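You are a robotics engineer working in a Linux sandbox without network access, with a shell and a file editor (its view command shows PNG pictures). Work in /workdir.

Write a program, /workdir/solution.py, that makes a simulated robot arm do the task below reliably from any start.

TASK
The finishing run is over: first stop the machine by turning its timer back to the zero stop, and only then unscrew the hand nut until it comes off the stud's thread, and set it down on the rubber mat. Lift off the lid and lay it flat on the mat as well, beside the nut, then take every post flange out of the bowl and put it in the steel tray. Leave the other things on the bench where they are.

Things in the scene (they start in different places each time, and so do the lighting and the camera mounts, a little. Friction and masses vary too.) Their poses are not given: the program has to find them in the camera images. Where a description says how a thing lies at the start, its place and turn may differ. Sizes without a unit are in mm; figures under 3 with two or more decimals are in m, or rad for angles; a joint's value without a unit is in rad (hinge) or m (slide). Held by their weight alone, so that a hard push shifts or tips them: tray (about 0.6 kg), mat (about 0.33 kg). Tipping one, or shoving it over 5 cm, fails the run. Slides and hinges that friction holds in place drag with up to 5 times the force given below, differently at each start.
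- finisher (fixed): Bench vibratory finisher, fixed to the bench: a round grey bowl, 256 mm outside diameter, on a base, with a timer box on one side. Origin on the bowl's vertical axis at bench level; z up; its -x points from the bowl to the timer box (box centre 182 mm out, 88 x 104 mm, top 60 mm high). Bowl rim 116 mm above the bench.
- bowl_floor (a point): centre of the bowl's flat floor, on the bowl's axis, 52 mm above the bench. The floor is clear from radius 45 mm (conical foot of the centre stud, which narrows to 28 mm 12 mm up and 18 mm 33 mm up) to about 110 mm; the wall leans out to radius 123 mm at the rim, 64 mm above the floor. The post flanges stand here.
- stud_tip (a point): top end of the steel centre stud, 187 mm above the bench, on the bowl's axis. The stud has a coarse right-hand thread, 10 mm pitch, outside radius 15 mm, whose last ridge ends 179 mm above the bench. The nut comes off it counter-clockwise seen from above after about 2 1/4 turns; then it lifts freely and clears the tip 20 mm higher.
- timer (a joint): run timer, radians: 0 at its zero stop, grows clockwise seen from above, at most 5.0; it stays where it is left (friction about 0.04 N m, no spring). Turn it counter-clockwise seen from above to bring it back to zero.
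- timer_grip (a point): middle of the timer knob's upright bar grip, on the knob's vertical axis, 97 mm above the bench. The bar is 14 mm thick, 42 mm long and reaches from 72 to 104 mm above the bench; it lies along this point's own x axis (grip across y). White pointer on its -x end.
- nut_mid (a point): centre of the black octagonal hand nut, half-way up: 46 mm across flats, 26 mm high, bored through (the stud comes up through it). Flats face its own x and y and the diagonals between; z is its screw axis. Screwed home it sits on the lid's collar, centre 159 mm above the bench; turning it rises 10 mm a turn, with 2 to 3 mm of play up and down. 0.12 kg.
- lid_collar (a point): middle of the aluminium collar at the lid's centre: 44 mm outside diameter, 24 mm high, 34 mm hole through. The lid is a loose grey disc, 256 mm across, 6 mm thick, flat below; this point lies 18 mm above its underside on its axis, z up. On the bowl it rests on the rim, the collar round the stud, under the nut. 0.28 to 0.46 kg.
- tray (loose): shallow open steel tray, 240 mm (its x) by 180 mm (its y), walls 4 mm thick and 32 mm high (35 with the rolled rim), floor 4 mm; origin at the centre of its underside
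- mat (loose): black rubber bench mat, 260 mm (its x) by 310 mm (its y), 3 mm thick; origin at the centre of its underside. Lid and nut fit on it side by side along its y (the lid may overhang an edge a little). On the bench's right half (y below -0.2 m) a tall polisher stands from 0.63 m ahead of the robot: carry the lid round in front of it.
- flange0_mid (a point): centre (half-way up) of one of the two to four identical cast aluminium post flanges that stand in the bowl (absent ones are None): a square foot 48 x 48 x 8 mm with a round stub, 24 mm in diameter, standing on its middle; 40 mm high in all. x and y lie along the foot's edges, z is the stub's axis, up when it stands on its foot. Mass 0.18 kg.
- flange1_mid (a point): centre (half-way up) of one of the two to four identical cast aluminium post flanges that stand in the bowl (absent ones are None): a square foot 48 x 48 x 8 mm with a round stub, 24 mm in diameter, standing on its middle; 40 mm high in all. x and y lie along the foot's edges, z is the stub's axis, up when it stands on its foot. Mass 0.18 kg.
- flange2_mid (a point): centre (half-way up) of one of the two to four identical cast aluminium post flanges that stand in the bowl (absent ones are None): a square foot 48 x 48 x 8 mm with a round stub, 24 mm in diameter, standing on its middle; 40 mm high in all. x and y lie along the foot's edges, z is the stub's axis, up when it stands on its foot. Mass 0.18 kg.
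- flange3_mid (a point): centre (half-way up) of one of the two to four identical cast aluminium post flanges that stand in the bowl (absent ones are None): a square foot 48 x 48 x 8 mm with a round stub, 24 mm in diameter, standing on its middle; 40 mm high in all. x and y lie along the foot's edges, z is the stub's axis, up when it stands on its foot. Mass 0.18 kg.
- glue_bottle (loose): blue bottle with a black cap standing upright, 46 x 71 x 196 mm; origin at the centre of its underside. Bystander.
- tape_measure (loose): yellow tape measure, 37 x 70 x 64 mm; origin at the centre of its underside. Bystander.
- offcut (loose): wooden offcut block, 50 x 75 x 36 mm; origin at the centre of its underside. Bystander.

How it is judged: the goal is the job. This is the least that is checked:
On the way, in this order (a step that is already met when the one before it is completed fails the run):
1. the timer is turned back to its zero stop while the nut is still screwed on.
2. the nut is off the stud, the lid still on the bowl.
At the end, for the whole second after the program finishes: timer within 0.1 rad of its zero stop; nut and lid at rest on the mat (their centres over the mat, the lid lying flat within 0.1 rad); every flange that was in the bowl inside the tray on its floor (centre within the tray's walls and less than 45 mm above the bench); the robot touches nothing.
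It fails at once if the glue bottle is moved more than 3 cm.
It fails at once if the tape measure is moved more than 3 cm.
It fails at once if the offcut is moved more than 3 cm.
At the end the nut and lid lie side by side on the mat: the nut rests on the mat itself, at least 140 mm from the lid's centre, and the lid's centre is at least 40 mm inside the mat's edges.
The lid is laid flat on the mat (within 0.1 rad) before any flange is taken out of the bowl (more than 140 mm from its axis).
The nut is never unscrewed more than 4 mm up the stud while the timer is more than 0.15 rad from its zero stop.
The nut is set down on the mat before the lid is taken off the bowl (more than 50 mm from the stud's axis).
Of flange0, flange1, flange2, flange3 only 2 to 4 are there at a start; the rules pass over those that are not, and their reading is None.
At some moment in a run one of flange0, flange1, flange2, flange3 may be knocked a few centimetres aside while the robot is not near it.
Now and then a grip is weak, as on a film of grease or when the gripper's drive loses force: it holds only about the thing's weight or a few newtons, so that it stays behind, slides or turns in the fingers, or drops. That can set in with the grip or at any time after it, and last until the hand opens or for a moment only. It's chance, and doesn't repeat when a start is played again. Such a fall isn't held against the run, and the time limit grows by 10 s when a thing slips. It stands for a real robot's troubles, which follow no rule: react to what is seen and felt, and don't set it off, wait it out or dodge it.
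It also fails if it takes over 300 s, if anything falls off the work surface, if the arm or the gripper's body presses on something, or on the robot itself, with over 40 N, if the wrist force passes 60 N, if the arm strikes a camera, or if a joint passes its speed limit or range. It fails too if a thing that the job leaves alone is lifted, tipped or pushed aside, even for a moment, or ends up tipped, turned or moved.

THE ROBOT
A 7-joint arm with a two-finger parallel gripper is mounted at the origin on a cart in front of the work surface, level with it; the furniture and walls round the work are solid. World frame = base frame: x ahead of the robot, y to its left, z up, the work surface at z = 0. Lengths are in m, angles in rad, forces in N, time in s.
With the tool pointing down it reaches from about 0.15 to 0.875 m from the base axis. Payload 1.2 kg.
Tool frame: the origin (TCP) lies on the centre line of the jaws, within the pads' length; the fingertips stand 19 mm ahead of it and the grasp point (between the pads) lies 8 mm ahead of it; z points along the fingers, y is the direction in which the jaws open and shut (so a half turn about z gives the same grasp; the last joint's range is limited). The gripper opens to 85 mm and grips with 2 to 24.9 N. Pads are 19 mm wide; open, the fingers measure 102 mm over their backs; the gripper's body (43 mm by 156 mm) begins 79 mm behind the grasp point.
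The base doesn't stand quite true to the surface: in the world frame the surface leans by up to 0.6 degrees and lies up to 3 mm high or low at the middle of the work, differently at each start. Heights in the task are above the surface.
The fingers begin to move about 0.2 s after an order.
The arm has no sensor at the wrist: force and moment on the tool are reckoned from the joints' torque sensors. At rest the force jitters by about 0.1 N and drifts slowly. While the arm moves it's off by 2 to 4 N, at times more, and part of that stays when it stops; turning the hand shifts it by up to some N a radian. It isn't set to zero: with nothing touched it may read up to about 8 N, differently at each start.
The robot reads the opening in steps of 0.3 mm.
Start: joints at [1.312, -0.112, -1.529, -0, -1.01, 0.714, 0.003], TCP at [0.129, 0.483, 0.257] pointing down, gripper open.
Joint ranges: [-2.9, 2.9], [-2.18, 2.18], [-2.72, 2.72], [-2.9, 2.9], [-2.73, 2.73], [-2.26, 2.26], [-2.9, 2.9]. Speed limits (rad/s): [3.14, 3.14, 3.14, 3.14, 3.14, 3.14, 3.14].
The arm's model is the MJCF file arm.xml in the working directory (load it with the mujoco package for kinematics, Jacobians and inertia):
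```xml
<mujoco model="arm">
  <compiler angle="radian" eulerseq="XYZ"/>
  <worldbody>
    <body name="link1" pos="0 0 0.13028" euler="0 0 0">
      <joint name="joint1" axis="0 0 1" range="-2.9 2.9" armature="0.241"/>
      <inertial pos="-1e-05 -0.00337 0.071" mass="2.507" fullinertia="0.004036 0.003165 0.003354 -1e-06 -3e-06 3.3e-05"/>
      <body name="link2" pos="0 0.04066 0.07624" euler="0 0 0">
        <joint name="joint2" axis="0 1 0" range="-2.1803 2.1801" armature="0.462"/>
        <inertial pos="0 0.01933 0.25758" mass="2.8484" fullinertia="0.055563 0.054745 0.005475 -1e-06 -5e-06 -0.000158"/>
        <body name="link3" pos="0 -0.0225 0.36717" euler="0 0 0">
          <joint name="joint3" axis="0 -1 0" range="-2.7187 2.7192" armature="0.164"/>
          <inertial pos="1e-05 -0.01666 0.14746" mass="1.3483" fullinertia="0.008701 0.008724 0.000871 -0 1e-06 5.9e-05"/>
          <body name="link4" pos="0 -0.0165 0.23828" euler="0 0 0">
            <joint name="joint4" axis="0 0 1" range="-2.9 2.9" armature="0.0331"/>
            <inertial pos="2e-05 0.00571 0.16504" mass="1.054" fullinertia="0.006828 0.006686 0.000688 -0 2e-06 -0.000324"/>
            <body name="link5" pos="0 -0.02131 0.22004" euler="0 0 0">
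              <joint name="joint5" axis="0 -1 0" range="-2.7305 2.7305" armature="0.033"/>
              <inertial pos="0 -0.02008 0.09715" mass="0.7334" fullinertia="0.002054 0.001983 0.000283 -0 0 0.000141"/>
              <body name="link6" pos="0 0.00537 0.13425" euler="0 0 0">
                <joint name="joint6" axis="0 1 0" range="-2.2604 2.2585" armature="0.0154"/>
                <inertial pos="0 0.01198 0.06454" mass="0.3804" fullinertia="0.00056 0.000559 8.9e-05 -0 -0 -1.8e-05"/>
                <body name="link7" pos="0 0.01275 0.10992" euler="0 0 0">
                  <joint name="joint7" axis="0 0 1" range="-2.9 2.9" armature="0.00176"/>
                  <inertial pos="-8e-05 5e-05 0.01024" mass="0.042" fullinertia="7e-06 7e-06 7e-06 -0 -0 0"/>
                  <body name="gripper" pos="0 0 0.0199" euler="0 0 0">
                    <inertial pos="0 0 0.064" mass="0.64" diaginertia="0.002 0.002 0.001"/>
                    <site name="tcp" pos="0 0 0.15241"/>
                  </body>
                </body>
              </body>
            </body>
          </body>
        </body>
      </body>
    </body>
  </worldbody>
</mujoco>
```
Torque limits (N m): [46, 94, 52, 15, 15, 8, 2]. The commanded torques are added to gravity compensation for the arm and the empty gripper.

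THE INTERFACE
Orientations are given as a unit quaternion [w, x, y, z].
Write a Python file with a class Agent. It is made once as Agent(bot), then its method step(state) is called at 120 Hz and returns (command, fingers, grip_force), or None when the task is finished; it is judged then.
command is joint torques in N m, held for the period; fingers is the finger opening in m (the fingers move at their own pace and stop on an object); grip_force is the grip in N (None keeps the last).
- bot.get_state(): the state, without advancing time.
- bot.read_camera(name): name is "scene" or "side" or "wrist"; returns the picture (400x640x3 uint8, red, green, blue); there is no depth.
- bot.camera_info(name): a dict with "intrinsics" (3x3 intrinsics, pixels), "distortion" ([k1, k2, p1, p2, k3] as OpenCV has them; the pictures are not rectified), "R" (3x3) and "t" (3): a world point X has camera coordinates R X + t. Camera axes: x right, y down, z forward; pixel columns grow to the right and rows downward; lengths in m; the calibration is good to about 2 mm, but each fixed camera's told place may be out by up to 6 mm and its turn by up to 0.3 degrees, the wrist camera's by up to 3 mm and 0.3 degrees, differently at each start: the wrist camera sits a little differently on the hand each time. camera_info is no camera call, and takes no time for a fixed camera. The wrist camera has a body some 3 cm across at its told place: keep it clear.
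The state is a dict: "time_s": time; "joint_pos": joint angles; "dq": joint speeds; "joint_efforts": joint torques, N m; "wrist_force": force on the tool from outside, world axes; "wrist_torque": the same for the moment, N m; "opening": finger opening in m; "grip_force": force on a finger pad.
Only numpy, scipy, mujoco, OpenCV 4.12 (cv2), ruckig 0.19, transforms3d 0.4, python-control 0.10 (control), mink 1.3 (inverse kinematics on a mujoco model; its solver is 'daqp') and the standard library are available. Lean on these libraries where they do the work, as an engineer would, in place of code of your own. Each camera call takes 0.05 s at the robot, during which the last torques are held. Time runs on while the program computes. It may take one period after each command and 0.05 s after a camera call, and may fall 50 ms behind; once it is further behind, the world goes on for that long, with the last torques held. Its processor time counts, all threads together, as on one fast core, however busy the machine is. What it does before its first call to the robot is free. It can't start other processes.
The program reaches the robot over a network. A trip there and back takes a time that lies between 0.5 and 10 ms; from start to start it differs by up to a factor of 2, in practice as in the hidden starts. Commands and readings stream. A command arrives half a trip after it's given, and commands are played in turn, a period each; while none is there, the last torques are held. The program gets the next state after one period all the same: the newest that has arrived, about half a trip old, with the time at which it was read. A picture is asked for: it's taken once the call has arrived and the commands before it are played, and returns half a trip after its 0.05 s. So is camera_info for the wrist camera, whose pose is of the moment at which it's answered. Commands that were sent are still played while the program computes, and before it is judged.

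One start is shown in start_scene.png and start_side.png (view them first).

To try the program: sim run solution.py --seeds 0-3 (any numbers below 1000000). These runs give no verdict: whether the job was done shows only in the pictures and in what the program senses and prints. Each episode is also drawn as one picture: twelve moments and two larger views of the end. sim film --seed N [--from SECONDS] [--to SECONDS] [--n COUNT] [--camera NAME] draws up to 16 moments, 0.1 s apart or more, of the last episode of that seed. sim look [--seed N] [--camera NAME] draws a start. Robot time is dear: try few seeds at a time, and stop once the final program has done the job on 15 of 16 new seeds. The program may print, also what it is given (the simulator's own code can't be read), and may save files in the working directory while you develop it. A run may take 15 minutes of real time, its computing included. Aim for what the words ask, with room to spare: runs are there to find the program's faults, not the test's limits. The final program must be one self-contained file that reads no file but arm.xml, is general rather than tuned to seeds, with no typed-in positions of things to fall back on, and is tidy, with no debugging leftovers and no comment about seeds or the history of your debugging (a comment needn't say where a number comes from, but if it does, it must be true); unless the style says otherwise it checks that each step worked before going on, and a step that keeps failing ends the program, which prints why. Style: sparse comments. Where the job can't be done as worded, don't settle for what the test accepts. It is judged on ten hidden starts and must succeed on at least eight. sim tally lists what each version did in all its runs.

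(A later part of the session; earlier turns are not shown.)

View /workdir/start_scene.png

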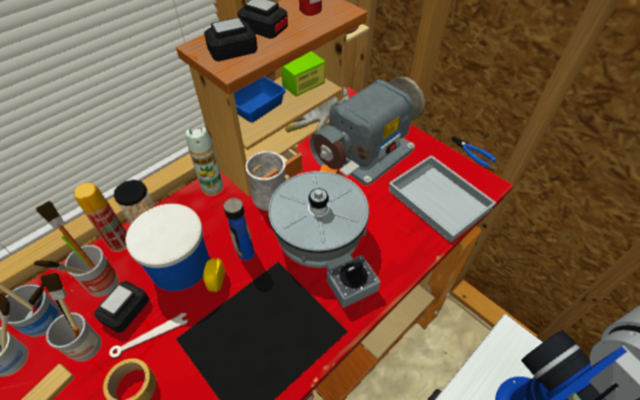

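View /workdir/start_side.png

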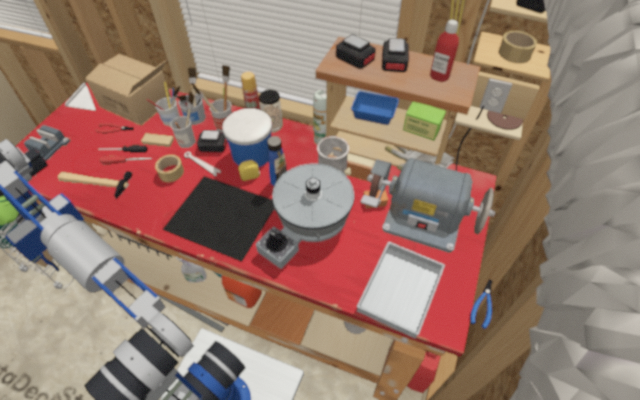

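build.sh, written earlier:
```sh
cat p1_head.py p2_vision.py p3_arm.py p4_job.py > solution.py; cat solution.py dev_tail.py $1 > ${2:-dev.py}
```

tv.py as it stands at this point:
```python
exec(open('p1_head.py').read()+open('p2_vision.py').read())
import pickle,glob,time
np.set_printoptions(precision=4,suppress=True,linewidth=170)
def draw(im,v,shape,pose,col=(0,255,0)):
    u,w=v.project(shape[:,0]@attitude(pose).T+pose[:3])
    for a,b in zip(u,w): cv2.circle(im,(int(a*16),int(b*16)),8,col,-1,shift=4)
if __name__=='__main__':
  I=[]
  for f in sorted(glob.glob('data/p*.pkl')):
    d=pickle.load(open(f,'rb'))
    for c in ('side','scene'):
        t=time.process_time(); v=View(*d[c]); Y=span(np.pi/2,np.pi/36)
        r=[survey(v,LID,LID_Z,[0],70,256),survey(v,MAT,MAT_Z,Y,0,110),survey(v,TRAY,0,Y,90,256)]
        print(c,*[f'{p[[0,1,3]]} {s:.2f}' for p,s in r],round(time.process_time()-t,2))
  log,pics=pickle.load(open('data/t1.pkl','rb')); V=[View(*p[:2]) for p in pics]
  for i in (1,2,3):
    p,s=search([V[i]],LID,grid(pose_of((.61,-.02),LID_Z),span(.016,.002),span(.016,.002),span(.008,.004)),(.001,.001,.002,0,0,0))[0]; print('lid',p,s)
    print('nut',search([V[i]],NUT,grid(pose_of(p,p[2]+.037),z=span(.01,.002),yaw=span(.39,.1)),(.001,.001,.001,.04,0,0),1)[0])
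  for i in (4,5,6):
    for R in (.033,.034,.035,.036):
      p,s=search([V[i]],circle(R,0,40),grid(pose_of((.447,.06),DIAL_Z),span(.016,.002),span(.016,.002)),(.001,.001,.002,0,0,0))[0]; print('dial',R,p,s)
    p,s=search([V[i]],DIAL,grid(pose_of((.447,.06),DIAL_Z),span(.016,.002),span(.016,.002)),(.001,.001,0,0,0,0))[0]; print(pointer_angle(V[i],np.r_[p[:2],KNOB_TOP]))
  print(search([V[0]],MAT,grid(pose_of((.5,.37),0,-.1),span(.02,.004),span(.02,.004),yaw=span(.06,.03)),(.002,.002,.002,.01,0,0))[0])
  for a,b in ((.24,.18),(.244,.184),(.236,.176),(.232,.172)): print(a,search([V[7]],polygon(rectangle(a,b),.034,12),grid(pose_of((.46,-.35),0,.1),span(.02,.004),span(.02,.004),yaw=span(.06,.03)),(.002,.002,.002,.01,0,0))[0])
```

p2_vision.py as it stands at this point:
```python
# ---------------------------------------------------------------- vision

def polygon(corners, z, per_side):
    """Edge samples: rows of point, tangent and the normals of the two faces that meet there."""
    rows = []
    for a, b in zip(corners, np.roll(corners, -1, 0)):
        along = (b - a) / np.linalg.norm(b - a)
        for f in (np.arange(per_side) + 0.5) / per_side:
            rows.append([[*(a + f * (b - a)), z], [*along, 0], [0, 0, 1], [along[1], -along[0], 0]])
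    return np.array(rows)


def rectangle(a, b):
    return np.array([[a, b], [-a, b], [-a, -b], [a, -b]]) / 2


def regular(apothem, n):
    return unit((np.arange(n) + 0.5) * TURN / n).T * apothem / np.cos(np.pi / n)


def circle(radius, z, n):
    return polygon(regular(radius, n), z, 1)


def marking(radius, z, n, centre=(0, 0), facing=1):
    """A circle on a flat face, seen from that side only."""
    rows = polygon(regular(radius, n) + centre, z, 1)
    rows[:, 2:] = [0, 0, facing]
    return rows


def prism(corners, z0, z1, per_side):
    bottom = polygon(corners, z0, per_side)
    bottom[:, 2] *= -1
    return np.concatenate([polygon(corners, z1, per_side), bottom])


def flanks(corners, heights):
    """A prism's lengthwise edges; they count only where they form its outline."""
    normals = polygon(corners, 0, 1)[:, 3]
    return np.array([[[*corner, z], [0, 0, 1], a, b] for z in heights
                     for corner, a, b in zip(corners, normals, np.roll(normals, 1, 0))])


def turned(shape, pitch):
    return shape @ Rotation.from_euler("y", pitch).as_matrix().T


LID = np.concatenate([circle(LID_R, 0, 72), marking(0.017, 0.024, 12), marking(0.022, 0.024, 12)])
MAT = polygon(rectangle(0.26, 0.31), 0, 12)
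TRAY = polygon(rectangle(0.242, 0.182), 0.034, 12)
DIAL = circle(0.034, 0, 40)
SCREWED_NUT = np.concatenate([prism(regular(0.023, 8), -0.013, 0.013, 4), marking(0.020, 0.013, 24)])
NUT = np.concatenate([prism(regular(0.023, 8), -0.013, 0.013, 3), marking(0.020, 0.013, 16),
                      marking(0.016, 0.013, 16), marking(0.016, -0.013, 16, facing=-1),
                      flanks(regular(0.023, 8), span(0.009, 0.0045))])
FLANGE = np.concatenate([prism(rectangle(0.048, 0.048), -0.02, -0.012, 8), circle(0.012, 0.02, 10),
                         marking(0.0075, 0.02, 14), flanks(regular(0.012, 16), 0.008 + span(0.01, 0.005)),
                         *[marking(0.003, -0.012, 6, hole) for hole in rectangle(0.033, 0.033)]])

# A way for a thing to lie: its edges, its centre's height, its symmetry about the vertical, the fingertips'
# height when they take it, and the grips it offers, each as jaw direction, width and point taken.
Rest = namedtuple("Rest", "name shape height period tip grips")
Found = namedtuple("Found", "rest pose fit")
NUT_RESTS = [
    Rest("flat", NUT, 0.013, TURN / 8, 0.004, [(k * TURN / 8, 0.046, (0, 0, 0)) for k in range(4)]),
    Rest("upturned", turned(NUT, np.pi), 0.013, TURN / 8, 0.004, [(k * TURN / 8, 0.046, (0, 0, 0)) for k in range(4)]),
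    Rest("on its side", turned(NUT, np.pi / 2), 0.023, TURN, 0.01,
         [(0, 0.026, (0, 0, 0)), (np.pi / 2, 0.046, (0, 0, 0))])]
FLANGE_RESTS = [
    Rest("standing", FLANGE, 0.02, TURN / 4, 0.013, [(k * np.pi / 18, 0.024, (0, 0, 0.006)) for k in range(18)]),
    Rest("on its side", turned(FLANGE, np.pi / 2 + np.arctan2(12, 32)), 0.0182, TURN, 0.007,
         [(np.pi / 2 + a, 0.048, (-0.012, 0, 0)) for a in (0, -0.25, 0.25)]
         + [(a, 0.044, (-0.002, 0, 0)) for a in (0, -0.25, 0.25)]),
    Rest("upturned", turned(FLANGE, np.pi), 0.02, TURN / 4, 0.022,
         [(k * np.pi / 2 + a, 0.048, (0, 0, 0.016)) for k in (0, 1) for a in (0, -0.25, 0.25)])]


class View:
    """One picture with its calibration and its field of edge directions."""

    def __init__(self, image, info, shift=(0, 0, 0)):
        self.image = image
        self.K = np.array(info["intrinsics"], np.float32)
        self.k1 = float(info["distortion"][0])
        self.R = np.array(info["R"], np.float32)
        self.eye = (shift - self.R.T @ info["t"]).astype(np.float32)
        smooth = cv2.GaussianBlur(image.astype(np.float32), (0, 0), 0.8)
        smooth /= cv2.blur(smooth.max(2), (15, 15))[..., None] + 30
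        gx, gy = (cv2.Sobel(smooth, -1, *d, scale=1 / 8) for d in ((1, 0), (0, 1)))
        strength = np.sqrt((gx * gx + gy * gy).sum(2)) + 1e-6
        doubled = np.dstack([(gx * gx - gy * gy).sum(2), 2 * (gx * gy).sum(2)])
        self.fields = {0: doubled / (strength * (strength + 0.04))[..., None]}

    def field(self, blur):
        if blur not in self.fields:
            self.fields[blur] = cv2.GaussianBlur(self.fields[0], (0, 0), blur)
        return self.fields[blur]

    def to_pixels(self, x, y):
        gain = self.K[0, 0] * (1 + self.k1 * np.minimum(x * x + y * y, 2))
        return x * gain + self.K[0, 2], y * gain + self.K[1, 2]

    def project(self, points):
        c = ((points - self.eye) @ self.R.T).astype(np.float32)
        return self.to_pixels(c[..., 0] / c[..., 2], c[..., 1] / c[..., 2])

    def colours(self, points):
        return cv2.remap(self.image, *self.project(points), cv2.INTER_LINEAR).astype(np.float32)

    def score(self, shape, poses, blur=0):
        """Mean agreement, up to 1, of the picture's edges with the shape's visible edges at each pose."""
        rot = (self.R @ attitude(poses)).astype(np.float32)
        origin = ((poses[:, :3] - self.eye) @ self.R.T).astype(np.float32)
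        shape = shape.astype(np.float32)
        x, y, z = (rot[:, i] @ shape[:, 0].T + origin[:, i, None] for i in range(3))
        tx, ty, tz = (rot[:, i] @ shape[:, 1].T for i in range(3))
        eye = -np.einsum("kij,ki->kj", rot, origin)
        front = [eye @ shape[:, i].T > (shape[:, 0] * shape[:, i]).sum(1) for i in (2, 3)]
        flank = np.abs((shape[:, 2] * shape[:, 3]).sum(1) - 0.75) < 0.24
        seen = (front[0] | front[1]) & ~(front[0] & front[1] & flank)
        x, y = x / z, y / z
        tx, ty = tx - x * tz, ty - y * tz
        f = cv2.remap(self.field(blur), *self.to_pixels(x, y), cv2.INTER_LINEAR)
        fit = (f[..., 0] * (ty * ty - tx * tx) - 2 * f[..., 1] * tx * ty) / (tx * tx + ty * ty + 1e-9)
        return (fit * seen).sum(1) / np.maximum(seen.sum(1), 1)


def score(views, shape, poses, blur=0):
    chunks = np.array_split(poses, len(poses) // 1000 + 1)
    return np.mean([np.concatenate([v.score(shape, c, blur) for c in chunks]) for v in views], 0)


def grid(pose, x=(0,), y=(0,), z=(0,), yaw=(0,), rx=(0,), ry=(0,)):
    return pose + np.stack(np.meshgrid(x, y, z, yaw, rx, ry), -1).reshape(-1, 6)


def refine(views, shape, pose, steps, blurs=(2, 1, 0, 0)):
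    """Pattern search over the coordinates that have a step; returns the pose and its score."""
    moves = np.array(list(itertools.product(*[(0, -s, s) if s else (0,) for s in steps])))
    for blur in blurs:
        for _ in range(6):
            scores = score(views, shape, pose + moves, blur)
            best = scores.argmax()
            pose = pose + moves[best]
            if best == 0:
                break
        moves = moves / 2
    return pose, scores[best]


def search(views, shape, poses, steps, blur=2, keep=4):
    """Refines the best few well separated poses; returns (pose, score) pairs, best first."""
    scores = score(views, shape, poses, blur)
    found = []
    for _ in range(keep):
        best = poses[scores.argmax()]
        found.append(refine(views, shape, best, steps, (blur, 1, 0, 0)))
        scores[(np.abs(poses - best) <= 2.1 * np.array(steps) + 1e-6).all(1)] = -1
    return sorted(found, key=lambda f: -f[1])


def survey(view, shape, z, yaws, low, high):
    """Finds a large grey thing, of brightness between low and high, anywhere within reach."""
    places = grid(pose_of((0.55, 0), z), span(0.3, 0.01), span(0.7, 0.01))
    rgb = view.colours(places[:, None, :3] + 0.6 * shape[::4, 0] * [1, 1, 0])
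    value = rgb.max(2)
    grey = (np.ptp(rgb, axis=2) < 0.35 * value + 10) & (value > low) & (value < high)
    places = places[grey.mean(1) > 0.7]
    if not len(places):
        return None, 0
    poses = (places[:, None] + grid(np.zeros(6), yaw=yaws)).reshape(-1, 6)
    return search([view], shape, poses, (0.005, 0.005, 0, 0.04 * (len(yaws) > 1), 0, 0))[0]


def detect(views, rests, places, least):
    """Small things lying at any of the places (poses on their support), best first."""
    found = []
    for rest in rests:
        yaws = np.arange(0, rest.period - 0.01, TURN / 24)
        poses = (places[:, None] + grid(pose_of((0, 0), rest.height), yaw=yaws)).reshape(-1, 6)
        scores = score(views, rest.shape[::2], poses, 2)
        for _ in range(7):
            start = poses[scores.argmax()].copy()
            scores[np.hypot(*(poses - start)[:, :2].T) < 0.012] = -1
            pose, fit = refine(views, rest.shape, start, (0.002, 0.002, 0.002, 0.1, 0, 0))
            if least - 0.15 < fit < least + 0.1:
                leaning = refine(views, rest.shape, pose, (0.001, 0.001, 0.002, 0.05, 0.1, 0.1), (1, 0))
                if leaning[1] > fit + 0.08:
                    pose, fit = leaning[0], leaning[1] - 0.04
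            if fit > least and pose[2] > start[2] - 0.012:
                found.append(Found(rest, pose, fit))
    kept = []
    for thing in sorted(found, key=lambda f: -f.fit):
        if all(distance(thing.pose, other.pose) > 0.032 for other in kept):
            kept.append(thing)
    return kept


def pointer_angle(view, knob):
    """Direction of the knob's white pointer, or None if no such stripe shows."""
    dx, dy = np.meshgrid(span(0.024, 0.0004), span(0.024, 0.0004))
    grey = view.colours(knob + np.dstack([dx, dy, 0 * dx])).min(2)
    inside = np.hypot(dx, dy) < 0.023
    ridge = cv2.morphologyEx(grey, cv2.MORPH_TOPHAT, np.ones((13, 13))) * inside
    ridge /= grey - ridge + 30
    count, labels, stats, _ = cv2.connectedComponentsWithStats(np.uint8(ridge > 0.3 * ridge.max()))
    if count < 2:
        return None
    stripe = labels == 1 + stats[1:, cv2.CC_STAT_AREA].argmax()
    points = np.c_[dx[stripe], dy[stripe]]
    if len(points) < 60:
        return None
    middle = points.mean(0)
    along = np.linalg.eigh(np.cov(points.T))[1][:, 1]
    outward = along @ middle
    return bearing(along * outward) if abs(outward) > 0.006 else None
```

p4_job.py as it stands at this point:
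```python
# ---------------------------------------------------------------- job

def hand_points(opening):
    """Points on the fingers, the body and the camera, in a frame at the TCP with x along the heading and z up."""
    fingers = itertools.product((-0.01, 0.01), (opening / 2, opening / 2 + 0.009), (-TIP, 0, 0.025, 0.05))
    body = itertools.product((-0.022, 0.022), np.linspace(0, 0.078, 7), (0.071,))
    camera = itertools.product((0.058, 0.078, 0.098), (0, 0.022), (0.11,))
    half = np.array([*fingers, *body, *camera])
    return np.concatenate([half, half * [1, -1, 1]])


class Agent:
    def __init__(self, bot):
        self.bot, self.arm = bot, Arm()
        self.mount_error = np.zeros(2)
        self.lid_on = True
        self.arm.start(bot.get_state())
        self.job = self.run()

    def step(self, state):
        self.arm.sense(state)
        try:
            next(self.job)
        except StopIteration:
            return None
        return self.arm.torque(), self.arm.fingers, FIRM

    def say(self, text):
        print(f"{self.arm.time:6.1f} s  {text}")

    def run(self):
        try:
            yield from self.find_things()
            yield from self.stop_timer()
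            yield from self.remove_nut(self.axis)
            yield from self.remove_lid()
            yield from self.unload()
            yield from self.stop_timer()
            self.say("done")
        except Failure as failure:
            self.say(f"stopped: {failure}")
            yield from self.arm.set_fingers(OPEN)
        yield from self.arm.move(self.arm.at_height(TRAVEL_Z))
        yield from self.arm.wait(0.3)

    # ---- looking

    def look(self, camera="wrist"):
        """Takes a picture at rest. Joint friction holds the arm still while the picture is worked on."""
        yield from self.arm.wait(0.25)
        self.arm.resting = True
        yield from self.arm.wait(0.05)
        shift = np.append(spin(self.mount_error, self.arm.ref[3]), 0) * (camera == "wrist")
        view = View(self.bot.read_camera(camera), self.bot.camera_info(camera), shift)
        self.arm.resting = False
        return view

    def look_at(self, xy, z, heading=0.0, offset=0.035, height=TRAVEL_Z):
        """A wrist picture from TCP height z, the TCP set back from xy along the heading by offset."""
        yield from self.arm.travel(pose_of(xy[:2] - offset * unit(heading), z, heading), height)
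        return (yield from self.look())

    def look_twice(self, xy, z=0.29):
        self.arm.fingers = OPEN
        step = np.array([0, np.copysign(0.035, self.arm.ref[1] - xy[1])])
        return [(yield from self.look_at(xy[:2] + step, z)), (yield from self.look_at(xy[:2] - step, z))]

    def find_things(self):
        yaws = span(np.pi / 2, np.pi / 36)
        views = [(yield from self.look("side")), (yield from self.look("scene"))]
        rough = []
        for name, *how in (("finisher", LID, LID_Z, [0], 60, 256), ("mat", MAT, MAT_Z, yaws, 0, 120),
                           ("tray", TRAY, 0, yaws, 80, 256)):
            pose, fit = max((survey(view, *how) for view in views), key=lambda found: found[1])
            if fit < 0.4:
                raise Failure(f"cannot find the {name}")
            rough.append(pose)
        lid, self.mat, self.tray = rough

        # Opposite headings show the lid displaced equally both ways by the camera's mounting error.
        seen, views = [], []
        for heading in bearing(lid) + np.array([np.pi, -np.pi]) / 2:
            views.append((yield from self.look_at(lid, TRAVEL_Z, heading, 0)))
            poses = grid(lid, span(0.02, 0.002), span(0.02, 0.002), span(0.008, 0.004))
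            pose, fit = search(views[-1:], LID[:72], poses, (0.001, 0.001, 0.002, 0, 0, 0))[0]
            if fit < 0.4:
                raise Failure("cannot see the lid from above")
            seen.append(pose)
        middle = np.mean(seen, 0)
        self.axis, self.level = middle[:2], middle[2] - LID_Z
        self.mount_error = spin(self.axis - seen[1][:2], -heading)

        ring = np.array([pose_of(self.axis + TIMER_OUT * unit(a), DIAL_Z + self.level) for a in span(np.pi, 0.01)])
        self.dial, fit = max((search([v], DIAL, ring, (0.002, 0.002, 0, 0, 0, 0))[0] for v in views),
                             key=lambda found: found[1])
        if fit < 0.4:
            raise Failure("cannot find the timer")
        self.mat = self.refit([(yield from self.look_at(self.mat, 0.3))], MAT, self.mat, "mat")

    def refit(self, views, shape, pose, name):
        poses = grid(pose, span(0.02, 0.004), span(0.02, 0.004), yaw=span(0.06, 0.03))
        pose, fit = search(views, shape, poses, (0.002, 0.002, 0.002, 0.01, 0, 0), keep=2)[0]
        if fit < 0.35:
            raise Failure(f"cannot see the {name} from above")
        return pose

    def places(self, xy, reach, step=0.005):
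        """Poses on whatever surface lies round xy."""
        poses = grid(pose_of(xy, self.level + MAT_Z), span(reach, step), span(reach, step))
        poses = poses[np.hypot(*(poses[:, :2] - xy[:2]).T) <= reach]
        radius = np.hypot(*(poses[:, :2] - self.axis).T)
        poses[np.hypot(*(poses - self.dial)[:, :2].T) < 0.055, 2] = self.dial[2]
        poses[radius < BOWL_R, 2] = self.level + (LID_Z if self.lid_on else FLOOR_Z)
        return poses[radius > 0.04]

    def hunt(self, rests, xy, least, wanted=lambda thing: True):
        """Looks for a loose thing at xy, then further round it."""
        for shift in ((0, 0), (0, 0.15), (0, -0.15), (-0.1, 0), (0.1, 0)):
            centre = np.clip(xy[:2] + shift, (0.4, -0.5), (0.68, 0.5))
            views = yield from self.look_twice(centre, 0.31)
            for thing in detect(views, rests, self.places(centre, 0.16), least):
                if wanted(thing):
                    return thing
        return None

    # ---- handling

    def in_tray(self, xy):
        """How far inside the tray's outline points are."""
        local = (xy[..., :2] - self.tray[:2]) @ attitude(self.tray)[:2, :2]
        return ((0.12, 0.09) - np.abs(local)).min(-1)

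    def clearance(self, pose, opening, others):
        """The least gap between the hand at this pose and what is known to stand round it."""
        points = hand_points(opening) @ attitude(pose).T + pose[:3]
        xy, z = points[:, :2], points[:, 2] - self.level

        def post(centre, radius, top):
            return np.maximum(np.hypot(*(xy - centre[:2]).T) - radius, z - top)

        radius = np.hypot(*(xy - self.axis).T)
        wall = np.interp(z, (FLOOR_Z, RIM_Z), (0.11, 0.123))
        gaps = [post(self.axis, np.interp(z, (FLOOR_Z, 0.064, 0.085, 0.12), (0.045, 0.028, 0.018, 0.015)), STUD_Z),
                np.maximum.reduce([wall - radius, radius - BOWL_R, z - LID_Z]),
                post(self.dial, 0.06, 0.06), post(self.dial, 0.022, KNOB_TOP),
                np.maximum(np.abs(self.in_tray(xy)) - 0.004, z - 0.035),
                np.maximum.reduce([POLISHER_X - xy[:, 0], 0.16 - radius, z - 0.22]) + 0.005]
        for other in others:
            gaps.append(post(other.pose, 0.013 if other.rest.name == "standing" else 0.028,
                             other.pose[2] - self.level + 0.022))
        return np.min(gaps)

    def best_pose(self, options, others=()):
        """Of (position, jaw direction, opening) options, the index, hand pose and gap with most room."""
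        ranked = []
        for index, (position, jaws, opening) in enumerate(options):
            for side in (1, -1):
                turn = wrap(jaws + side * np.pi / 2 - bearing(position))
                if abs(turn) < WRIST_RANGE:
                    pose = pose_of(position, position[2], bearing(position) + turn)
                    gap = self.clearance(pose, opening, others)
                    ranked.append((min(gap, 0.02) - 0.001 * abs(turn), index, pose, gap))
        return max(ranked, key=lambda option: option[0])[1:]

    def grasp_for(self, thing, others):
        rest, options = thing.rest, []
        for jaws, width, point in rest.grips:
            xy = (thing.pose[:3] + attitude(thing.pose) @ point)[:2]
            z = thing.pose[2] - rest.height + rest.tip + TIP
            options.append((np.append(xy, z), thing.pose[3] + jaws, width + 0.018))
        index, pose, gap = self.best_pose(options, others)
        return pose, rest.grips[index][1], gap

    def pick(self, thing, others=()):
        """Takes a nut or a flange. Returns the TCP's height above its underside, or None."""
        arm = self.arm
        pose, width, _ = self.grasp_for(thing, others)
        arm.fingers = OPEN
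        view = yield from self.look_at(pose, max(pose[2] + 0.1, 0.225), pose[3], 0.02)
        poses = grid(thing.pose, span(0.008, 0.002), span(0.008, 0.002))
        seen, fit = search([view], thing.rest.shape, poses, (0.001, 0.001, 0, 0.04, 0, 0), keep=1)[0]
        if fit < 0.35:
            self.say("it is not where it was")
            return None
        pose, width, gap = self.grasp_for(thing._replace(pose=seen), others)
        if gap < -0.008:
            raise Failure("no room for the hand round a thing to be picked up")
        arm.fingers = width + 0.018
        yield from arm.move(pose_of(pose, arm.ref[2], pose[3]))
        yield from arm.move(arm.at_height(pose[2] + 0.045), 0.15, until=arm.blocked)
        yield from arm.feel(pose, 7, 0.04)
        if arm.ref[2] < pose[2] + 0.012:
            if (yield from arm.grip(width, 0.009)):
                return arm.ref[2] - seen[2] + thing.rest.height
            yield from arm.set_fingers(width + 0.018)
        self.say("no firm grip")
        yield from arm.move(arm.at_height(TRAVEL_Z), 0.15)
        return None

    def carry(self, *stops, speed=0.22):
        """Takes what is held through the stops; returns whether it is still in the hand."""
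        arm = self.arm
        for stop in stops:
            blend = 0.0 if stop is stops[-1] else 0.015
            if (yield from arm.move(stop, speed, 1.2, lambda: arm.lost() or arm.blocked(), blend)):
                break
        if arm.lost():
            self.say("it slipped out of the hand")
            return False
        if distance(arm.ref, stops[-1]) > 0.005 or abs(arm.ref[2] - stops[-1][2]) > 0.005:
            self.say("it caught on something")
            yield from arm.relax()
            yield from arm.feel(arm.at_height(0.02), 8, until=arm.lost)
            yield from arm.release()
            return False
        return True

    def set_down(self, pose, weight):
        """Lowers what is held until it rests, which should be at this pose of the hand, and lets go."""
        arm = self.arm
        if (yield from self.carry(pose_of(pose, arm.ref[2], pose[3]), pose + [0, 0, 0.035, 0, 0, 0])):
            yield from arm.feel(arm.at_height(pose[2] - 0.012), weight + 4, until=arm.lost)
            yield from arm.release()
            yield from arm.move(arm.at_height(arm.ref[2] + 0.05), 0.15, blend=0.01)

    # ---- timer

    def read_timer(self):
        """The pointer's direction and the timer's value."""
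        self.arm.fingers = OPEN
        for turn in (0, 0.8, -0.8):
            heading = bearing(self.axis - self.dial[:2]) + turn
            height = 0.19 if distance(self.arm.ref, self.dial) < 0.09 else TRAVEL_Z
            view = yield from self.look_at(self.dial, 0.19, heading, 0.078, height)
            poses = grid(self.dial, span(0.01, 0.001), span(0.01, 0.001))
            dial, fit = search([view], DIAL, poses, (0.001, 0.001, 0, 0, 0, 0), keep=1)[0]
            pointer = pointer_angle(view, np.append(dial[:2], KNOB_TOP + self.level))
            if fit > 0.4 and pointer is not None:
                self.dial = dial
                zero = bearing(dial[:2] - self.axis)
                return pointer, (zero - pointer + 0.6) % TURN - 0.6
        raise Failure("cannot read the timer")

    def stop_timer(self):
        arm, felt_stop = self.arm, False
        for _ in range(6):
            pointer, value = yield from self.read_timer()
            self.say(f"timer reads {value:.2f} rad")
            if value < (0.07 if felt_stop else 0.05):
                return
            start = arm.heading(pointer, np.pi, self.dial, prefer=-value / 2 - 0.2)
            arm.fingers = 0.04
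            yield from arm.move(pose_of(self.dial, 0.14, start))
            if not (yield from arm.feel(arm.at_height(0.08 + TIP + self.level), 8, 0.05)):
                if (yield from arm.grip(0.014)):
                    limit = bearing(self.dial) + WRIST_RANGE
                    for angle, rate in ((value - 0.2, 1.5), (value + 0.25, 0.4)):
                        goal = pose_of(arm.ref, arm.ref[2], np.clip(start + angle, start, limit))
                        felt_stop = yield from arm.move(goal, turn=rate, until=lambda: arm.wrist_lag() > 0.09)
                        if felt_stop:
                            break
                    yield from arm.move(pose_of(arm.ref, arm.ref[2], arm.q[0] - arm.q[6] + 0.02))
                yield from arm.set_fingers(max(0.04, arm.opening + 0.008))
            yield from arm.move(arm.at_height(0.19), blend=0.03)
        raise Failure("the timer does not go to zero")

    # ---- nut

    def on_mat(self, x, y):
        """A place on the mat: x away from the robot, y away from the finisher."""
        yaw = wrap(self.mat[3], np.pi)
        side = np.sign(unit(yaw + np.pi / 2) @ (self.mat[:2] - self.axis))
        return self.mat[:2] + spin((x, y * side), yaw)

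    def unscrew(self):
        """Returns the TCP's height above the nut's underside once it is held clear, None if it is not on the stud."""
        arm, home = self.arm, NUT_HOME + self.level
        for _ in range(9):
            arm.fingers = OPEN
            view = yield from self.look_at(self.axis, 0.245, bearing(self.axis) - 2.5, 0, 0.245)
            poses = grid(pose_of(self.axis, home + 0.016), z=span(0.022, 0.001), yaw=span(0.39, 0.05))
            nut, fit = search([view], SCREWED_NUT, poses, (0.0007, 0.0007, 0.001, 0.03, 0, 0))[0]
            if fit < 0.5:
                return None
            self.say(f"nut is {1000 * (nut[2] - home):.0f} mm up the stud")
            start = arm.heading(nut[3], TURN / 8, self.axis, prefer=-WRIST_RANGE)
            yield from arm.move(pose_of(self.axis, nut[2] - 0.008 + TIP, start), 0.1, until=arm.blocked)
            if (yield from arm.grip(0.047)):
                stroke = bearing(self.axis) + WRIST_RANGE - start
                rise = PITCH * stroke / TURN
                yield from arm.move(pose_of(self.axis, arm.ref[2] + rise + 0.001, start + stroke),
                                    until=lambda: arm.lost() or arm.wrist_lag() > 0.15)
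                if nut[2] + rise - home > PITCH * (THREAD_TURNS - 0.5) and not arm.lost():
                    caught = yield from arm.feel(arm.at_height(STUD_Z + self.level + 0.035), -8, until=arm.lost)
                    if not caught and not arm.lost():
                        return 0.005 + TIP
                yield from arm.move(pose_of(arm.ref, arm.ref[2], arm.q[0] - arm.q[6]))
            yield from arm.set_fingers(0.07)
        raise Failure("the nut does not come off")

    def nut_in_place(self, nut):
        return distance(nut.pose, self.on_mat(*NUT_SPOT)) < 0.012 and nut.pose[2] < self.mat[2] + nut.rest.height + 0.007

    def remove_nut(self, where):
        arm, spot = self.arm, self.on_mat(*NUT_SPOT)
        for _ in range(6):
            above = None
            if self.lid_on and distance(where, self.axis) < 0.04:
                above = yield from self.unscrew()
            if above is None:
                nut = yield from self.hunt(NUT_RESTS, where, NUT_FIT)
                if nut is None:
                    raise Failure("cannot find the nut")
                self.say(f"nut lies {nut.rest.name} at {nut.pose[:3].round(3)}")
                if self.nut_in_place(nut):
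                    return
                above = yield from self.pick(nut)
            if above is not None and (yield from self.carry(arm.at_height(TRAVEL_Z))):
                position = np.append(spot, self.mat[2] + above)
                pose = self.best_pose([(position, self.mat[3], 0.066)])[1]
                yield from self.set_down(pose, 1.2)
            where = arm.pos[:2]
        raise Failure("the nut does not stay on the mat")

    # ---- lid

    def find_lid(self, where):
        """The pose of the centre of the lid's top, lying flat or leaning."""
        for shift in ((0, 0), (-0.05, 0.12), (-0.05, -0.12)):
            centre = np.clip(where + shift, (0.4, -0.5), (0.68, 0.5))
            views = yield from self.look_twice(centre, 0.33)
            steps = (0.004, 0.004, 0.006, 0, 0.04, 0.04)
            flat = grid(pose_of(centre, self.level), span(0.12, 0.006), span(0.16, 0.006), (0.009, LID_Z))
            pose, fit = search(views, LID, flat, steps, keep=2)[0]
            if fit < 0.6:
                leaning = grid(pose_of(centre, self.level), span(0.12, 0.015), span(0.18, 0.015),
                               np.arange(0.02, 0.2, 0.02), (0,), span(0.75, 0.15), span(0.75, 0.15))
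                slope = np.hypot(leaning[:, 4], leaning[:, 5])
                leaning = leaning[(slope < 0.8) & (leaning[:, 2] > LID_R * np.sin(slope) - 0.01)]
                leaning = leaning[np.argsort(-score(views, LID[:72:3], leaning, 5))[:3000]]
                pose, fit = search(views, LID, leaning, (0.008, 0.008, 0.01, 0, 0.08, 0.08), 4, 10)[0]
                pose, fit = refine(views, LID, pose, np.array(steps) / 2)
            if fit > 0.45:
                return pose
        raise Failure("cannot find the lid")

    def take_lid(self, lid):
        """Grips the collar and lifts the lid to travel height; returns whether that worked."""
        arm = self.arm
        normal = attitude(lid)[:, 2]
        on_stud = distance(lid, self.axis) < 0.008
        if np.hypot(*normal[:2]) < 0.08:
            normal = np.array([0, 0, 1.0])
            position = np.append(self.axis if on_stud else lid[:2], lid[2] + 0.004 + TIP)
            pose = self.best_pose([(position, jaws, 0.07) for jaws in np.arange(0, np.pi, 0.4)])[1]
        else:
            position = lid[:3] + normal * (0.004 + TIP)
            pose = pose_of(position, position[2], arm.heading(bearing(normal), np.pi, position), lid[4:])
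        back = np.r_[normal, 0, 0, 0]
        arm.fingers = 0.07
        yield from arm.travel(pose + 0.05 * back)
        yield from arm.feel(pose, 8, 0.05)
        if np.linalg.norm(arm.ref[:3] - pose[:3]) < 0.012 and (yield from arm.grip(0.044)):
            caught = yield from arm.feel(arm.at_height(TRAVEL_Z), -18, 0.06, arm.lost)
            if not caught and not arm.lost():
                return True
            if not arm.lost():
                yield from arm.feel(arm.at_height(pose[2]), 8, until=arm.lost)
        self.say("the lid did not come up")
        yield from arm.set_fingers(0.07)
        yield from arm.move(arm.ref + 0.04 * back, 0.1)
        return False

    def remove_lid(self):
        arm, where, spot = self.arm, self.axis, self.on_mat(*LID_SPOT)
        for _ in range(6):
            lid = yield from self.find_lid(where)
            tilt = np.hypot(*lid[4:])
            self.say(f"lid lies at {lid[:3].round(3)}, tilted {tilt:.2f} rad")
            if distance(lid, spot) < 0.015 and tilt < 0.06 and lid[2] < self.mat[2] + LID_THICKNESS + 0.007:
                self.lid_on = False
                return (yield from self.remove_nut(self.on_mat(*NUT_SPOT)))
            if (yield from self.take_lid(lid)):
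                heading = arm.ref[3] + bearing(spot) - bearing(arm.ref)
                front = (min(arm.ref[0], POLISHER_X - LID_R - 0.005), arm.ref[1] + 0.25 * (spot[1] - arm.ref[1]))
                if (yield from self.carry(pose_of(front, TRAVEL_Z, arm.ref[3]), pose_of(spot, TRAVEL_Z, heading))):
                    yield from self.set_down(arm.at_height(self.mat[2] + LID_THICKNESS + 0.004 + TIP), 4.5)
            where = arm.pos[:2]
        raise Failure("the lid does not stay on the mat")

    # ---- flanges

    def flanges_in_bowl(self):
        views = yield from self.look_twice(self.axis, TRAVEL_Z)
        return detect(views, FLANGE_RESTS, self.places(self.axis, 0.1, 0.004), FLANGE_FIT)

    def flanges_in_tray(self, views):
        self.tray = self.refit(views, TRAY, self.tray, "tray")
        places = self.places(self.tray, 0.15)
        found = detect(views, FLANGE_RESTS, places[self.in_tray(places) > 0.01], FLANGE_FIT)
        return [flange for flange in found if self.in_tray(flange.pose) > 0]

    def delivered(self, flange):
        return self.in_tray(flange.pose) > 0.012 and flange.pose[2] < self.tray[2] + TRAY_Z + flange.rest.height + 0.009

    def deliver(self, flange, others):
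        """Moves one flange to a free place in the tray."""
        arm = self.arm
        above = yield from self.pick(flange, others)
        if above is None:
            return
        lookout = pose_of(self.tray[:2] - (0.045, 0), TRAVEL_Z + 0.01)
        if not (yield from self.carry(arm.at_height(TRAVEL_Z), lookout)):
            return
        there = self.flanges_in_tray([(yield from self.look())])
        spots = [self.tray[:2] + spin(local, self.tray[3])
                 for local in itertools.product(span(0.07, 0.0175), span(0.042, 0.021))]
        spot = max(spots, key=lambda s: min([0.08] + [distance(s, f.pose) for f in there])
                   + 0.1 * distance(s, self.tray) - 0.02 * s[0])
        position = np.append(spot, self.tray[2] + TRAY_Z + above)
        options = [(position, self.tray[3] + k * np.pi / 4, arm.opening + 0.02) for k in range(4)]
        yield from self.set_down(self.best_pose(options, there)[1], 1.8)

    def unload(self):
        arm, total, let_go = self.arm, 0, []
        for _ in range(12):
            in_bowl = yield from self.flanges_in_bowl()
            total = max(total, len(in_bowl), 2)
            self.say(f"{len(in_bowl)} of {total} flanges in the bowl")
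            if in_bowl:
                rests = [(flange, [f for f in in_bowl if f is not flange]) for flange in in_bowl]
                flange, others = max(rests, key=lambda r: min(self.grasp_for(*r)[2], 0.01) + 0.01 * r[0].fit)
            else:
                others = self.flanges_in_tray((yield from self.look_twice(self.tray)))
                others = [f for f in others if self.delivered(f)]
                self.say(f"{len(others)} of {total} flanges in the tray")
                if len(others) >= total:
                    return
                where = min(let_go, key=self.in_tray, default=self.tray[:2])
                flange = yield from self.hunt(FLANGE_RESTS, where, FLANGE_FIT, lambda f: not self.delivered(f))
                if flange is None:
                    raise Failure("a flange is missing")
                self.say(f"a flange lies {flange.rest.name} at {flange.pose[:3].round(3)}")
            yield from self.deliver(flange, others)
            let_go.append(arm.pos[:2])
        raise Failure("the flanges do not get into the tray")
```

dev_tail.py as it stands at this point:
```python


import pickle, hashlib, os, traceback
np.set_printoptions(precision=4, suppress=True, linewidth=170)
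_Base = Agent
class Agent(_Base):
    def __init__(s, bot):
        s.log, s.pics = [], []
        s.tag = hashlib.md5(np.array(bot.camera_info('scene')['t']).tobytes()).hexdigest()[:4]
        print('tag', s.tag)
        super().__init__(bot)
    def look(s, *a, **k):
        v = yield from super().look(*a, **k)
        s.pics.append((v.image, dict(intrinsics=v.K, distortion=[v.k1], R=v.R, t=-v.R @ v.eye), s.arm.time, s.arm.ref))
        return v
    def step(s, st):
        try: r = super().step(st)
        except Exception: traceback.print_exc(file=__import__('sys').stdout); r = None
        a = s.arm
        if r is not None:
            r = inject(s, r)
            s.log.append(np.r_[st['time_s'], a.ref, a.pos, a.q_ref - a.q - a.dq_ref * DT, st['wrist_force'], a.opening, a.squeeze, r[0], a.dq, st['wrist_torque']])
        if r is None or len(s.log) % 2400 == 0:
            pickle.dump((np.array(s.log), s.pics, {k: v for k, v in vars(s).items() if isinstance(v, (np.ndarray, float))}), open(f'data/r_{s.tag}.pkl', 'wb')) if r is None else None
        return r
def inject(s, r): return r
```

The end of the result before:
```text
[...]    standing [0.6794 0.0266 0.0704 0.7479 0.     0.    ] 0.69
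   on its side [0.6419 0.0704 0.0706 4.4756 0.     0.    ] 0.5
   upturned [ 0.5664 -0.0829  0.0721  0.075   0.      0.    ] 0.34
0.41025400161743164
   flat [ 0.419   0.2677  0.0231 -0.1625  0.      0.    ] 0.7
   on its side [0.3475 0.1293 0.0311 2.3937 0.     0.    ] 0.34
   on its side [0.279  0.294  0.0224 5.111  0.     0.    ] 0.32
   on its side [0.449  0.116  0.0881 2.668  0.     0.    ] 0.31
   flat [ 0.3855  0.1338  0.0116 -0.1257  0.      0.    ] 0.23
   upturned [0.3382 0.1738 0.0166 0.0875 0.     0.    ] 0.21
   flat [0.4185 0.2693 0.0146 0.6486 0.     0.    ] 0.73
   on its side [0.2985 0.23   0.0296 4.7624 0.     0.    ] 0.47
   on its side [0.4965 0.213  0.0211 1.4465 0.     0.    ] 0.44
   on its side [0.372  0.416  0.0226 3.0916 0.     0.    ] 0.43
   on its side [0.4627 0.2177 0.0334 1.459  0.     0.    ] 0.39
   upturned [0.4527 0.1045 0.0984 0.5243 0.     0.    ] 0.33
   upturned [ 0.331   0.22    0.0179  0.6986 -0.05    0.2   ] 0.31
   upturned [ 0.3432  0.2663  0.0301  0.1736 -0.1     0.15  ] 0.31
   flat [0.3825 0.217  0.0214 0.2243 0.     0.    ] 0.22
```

```bash
cd /workdir; python - <<'E'
s=open('p2_vision.py').read()
a=s.index("            pose, fit = refine(views, rest.shape, start"); b=s.index("    kept = []")
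s=s[:a]+'''            pose, fit = refine(views, rest.shape, start, (0.002, 0.002, 0, 0.1, 0, 0))
            if least - 0.15 < fit < least + 0.15:
                leaning, better = refine(views, rest.shape, pose, (0.001, 0.001, 0.003, 0.05, 0.1, 0.1), (1, 0))
                if better > fit + 0.08 and leaning[2] > start[2] - 0.006:
                    pose, fit = leaning, better - 0.05
            if fit > least:
                found.append(Found(rest, pose, fit))
'''+s[b:]
open('p2_vision.py','w').write(s)
s=open('p4_job.py').read()
s=s.replace("""        poses[np.hypot(*(poses - self.dial)""","""        poses[self.inside(self.mat, (0.13, 0.155), poses) > -0.05, 2] = self.mat[2]
        poses[self.in_tray(poses) > 0, 2] = self.tray[2] + TRAY_Z
        poses[np.hypot(*(poses - self.dial)""")
a=s.index("    def in_tray"); b=s.index("    def clearance")
s=s[:a]+'''    def in_tray(self, xy):
        return inside(self.tray, (0.12, 0.09), xy)

'''+s[b:]
s=s.replace("self.inside(","inside(").replace("def hand_points",'''def inside(pose, half_sides, points):
    """How far inside a rectangle's outline points lie."""
    local = (points[..., :2] - pose[:2]) @ attitude(pose)[:2, :2]
    return (half_sides - np.abs(local)).min(-1)


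def hand_points''')
open('p4_job.py','w').write(s)
s=open('dev_tail.py').read()
s=s.replace("    def step(s, st):","""    def pick(s, thing, others=()):
        print('    pick', thing.rest.name, thing.pose, round(thing.fit, 2), 'gap', round(s.grasp_for(thing, others)[2], 4))
        r = yield from super().pick(thing, others)
        print('    held', s.arm.opening, s.arm.squeeze, r)
        return r
    def step(s, st):""")
s=s.replace("def inject(s, r)","""_detect = detect
def detect(views, rests, places, least):
    F = _detect(views, rests, places, least)
    print('      det', len(views), [(f.rest.name[:4], round(float(f.fit), 2), round(float(f.pose[2]), 3)) for f in F])
    return F
def inject(s, r)""")
open('dev_tail.py','w').write(s)
E
sh build.sh; sim run dev.py --seeds 4-5
```

```text
seed 4: ran (136.43 s, 6.03 s of it while the program computed)
  peaks (forces smoothed over 0.04 s; joint_speed as a share of its limit): {'wrist_N': 9.15, 'joint_speed': 0.66}
  printed:
    tag 8daa
       9.6 s  timer reads 1.89 rad
      18.3 s  timer reads -0.01 rad
      20.7 s  nut is -3 mm up the stud
      30.5 s  nut is 4 mm up the stud
      40.2 s  nut is 12 mm up the stud
      50.8 s  nut is 24 mm up the stud
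          det 2 [('flat', 0.7, 0.014), ('on i', 0.5, 0.024), ('on i', 0.46, 0.024)]
      65.3 s  nut lies flat at [0.469 0.173 0.014]
      68.6 s  lid lies at [0.629 0.    0.122], tilted 0.01 rad
      83.7 s  lid lies at [0.527 0.322 0.008], tilted 0.01 rad
          det 2 [('flat', 0.69, 0.014), ('uptu', 0.66, 0.014), ('on i', 0.53, 0.036), ('on i', 0.46, 0.024)]
      85.9 s  nut lies flat at [0.471 0.169 0.014]
          det 2 [('stan', 0.66, 0.071), ('stan', 0.61, 0.071)]
      89.0 s  2 of 2 flanges in the bowl
        pick standing [ 0.5546 -0.0265  0.0715  0.5993  0.      0.    ] 0.66 gap 0.0168
        held 0.023384 24.900202453136444 0.032000000000000015
          det 1 [('on i', 0.67, 0.009), ('on i', 0.57, 0.01)]
          det 2 [('stan', 0.6, 0.071)]
     108.0 s  1 of 2 flanges in the bowl
        pick standing [0.7051 0.0295 0.0715 0.3736 0.     0.    ] 0.6 gap 0.007
        held 0.023384 24.897176921367645 0.032000000000000015
          det 1 [('on i', 0.65, 0.009), ('on i', 0.59, 0.015), ('stan', 0.59, 0.017), ('on i', 0.55, 0.015)]
          det 2 []
     127.1 s  0 of 2 flanges in the bowl
          det 2 [('on i', 0.61, 0.015), ('stan', 0.59, 0.017), ('on i', 0.58, 0.014), ('stan', 0.55, 0.017)]
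     130.5 s  3 of 2 flanges in the tray
     134.1 s  timer reads 0.00 rad
     134.1 s  done
seed 5: ran (133.75 s, 5.8 s of it while the program computed)
  peaks (forces smoothed over 0.04 s; joint_speed as a share of its limit): {'wrist_N': 9.36, 'joint_speed': 0.73}
  printed:
    tag 09bb
      10.3 s  timer reads 3.43 rad
      20.2 s  timer reads 0.00 rad
      22.7 s  nut is -3 mm up the stud
      32.5 s  nut is 3 mm up the stud
      42.3 s  nut is 12 mm up the stud
          det 2 [('flat', 0.72, 0.008), ('on i', 0.51, 0.018), ('on i', 0.5, 0.018)]
      61.0 s  nut lies flat at [ 0.412 -0.204  0.008]
      64.2 s  lid lies at [0.624 0.02  0.118], tilted 0.01 rad
      79.5 s  lid lies at [ 0.456 -0.364  0.002], tilted 0.01 rad
          det 2 [('flat', 0.74, 0.008), ('uptu', 0.67, 0.008), ('on i', 0.52, 0.018), ('on i', 0.51, 0.018), ('on i', 0.51, 0.02)]
      81.7 s  nut lies flat at [ 0.412 -0.204  0.008]
          det 2 [('stan', 0.64, 0.069), ('stan', 0.64, 0.069)]
      84.9 s  2 of 2 flanges in the bowl
        pick standing [ 0.5564 -0.0193  0.0687  0.5611  0.      0.    ] 0.64 gap 0.018
        held 0.023384 24.89240974187851 0.03199999999999999
          det 1 [('on i', 0.67, 0.016), ('on i', 0.61, 0.016), ('on i', 0.6, 0.028), ('on i', 0.49, 0.011)]
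          det 2 [('stan', 0.64, 0.069)]
     106.7 s  1 of 2 flanges in the bowl
        pick standing [ 0.6702 -0.0503  0.0687  0.5736  0.      0.    ] 0.64 gap 0.007
        held 0.023384 24.898469746112823 0.03199999999999999
          det 1 [('on i', 0.64, 0.016), ('on i', 0.6, 0.013), ('stan', 0.57, 0.014), ('on i', 0.51, 0.013)]
          det 2 []
     125.1 s  0 of 2 flanges in the bowl
          det 2 [('on i', 0.65, 0.006), ('on i', 0.65, 0.006), ('stan', 0.52, 0.008), ('uptu', 0.51, 0.008), ('on i', 0.49, 0.006)]
     128.4 s  5 of 2 flanges in the tray
     131.4 s  timer reads 0.00 rad
     131.4 s  done
seed 4 drawn, picture: /workdir/pics/film_20_4.png
seed 5 drawn, picture: /workdir/pics/film_20_5.png
2 run
```

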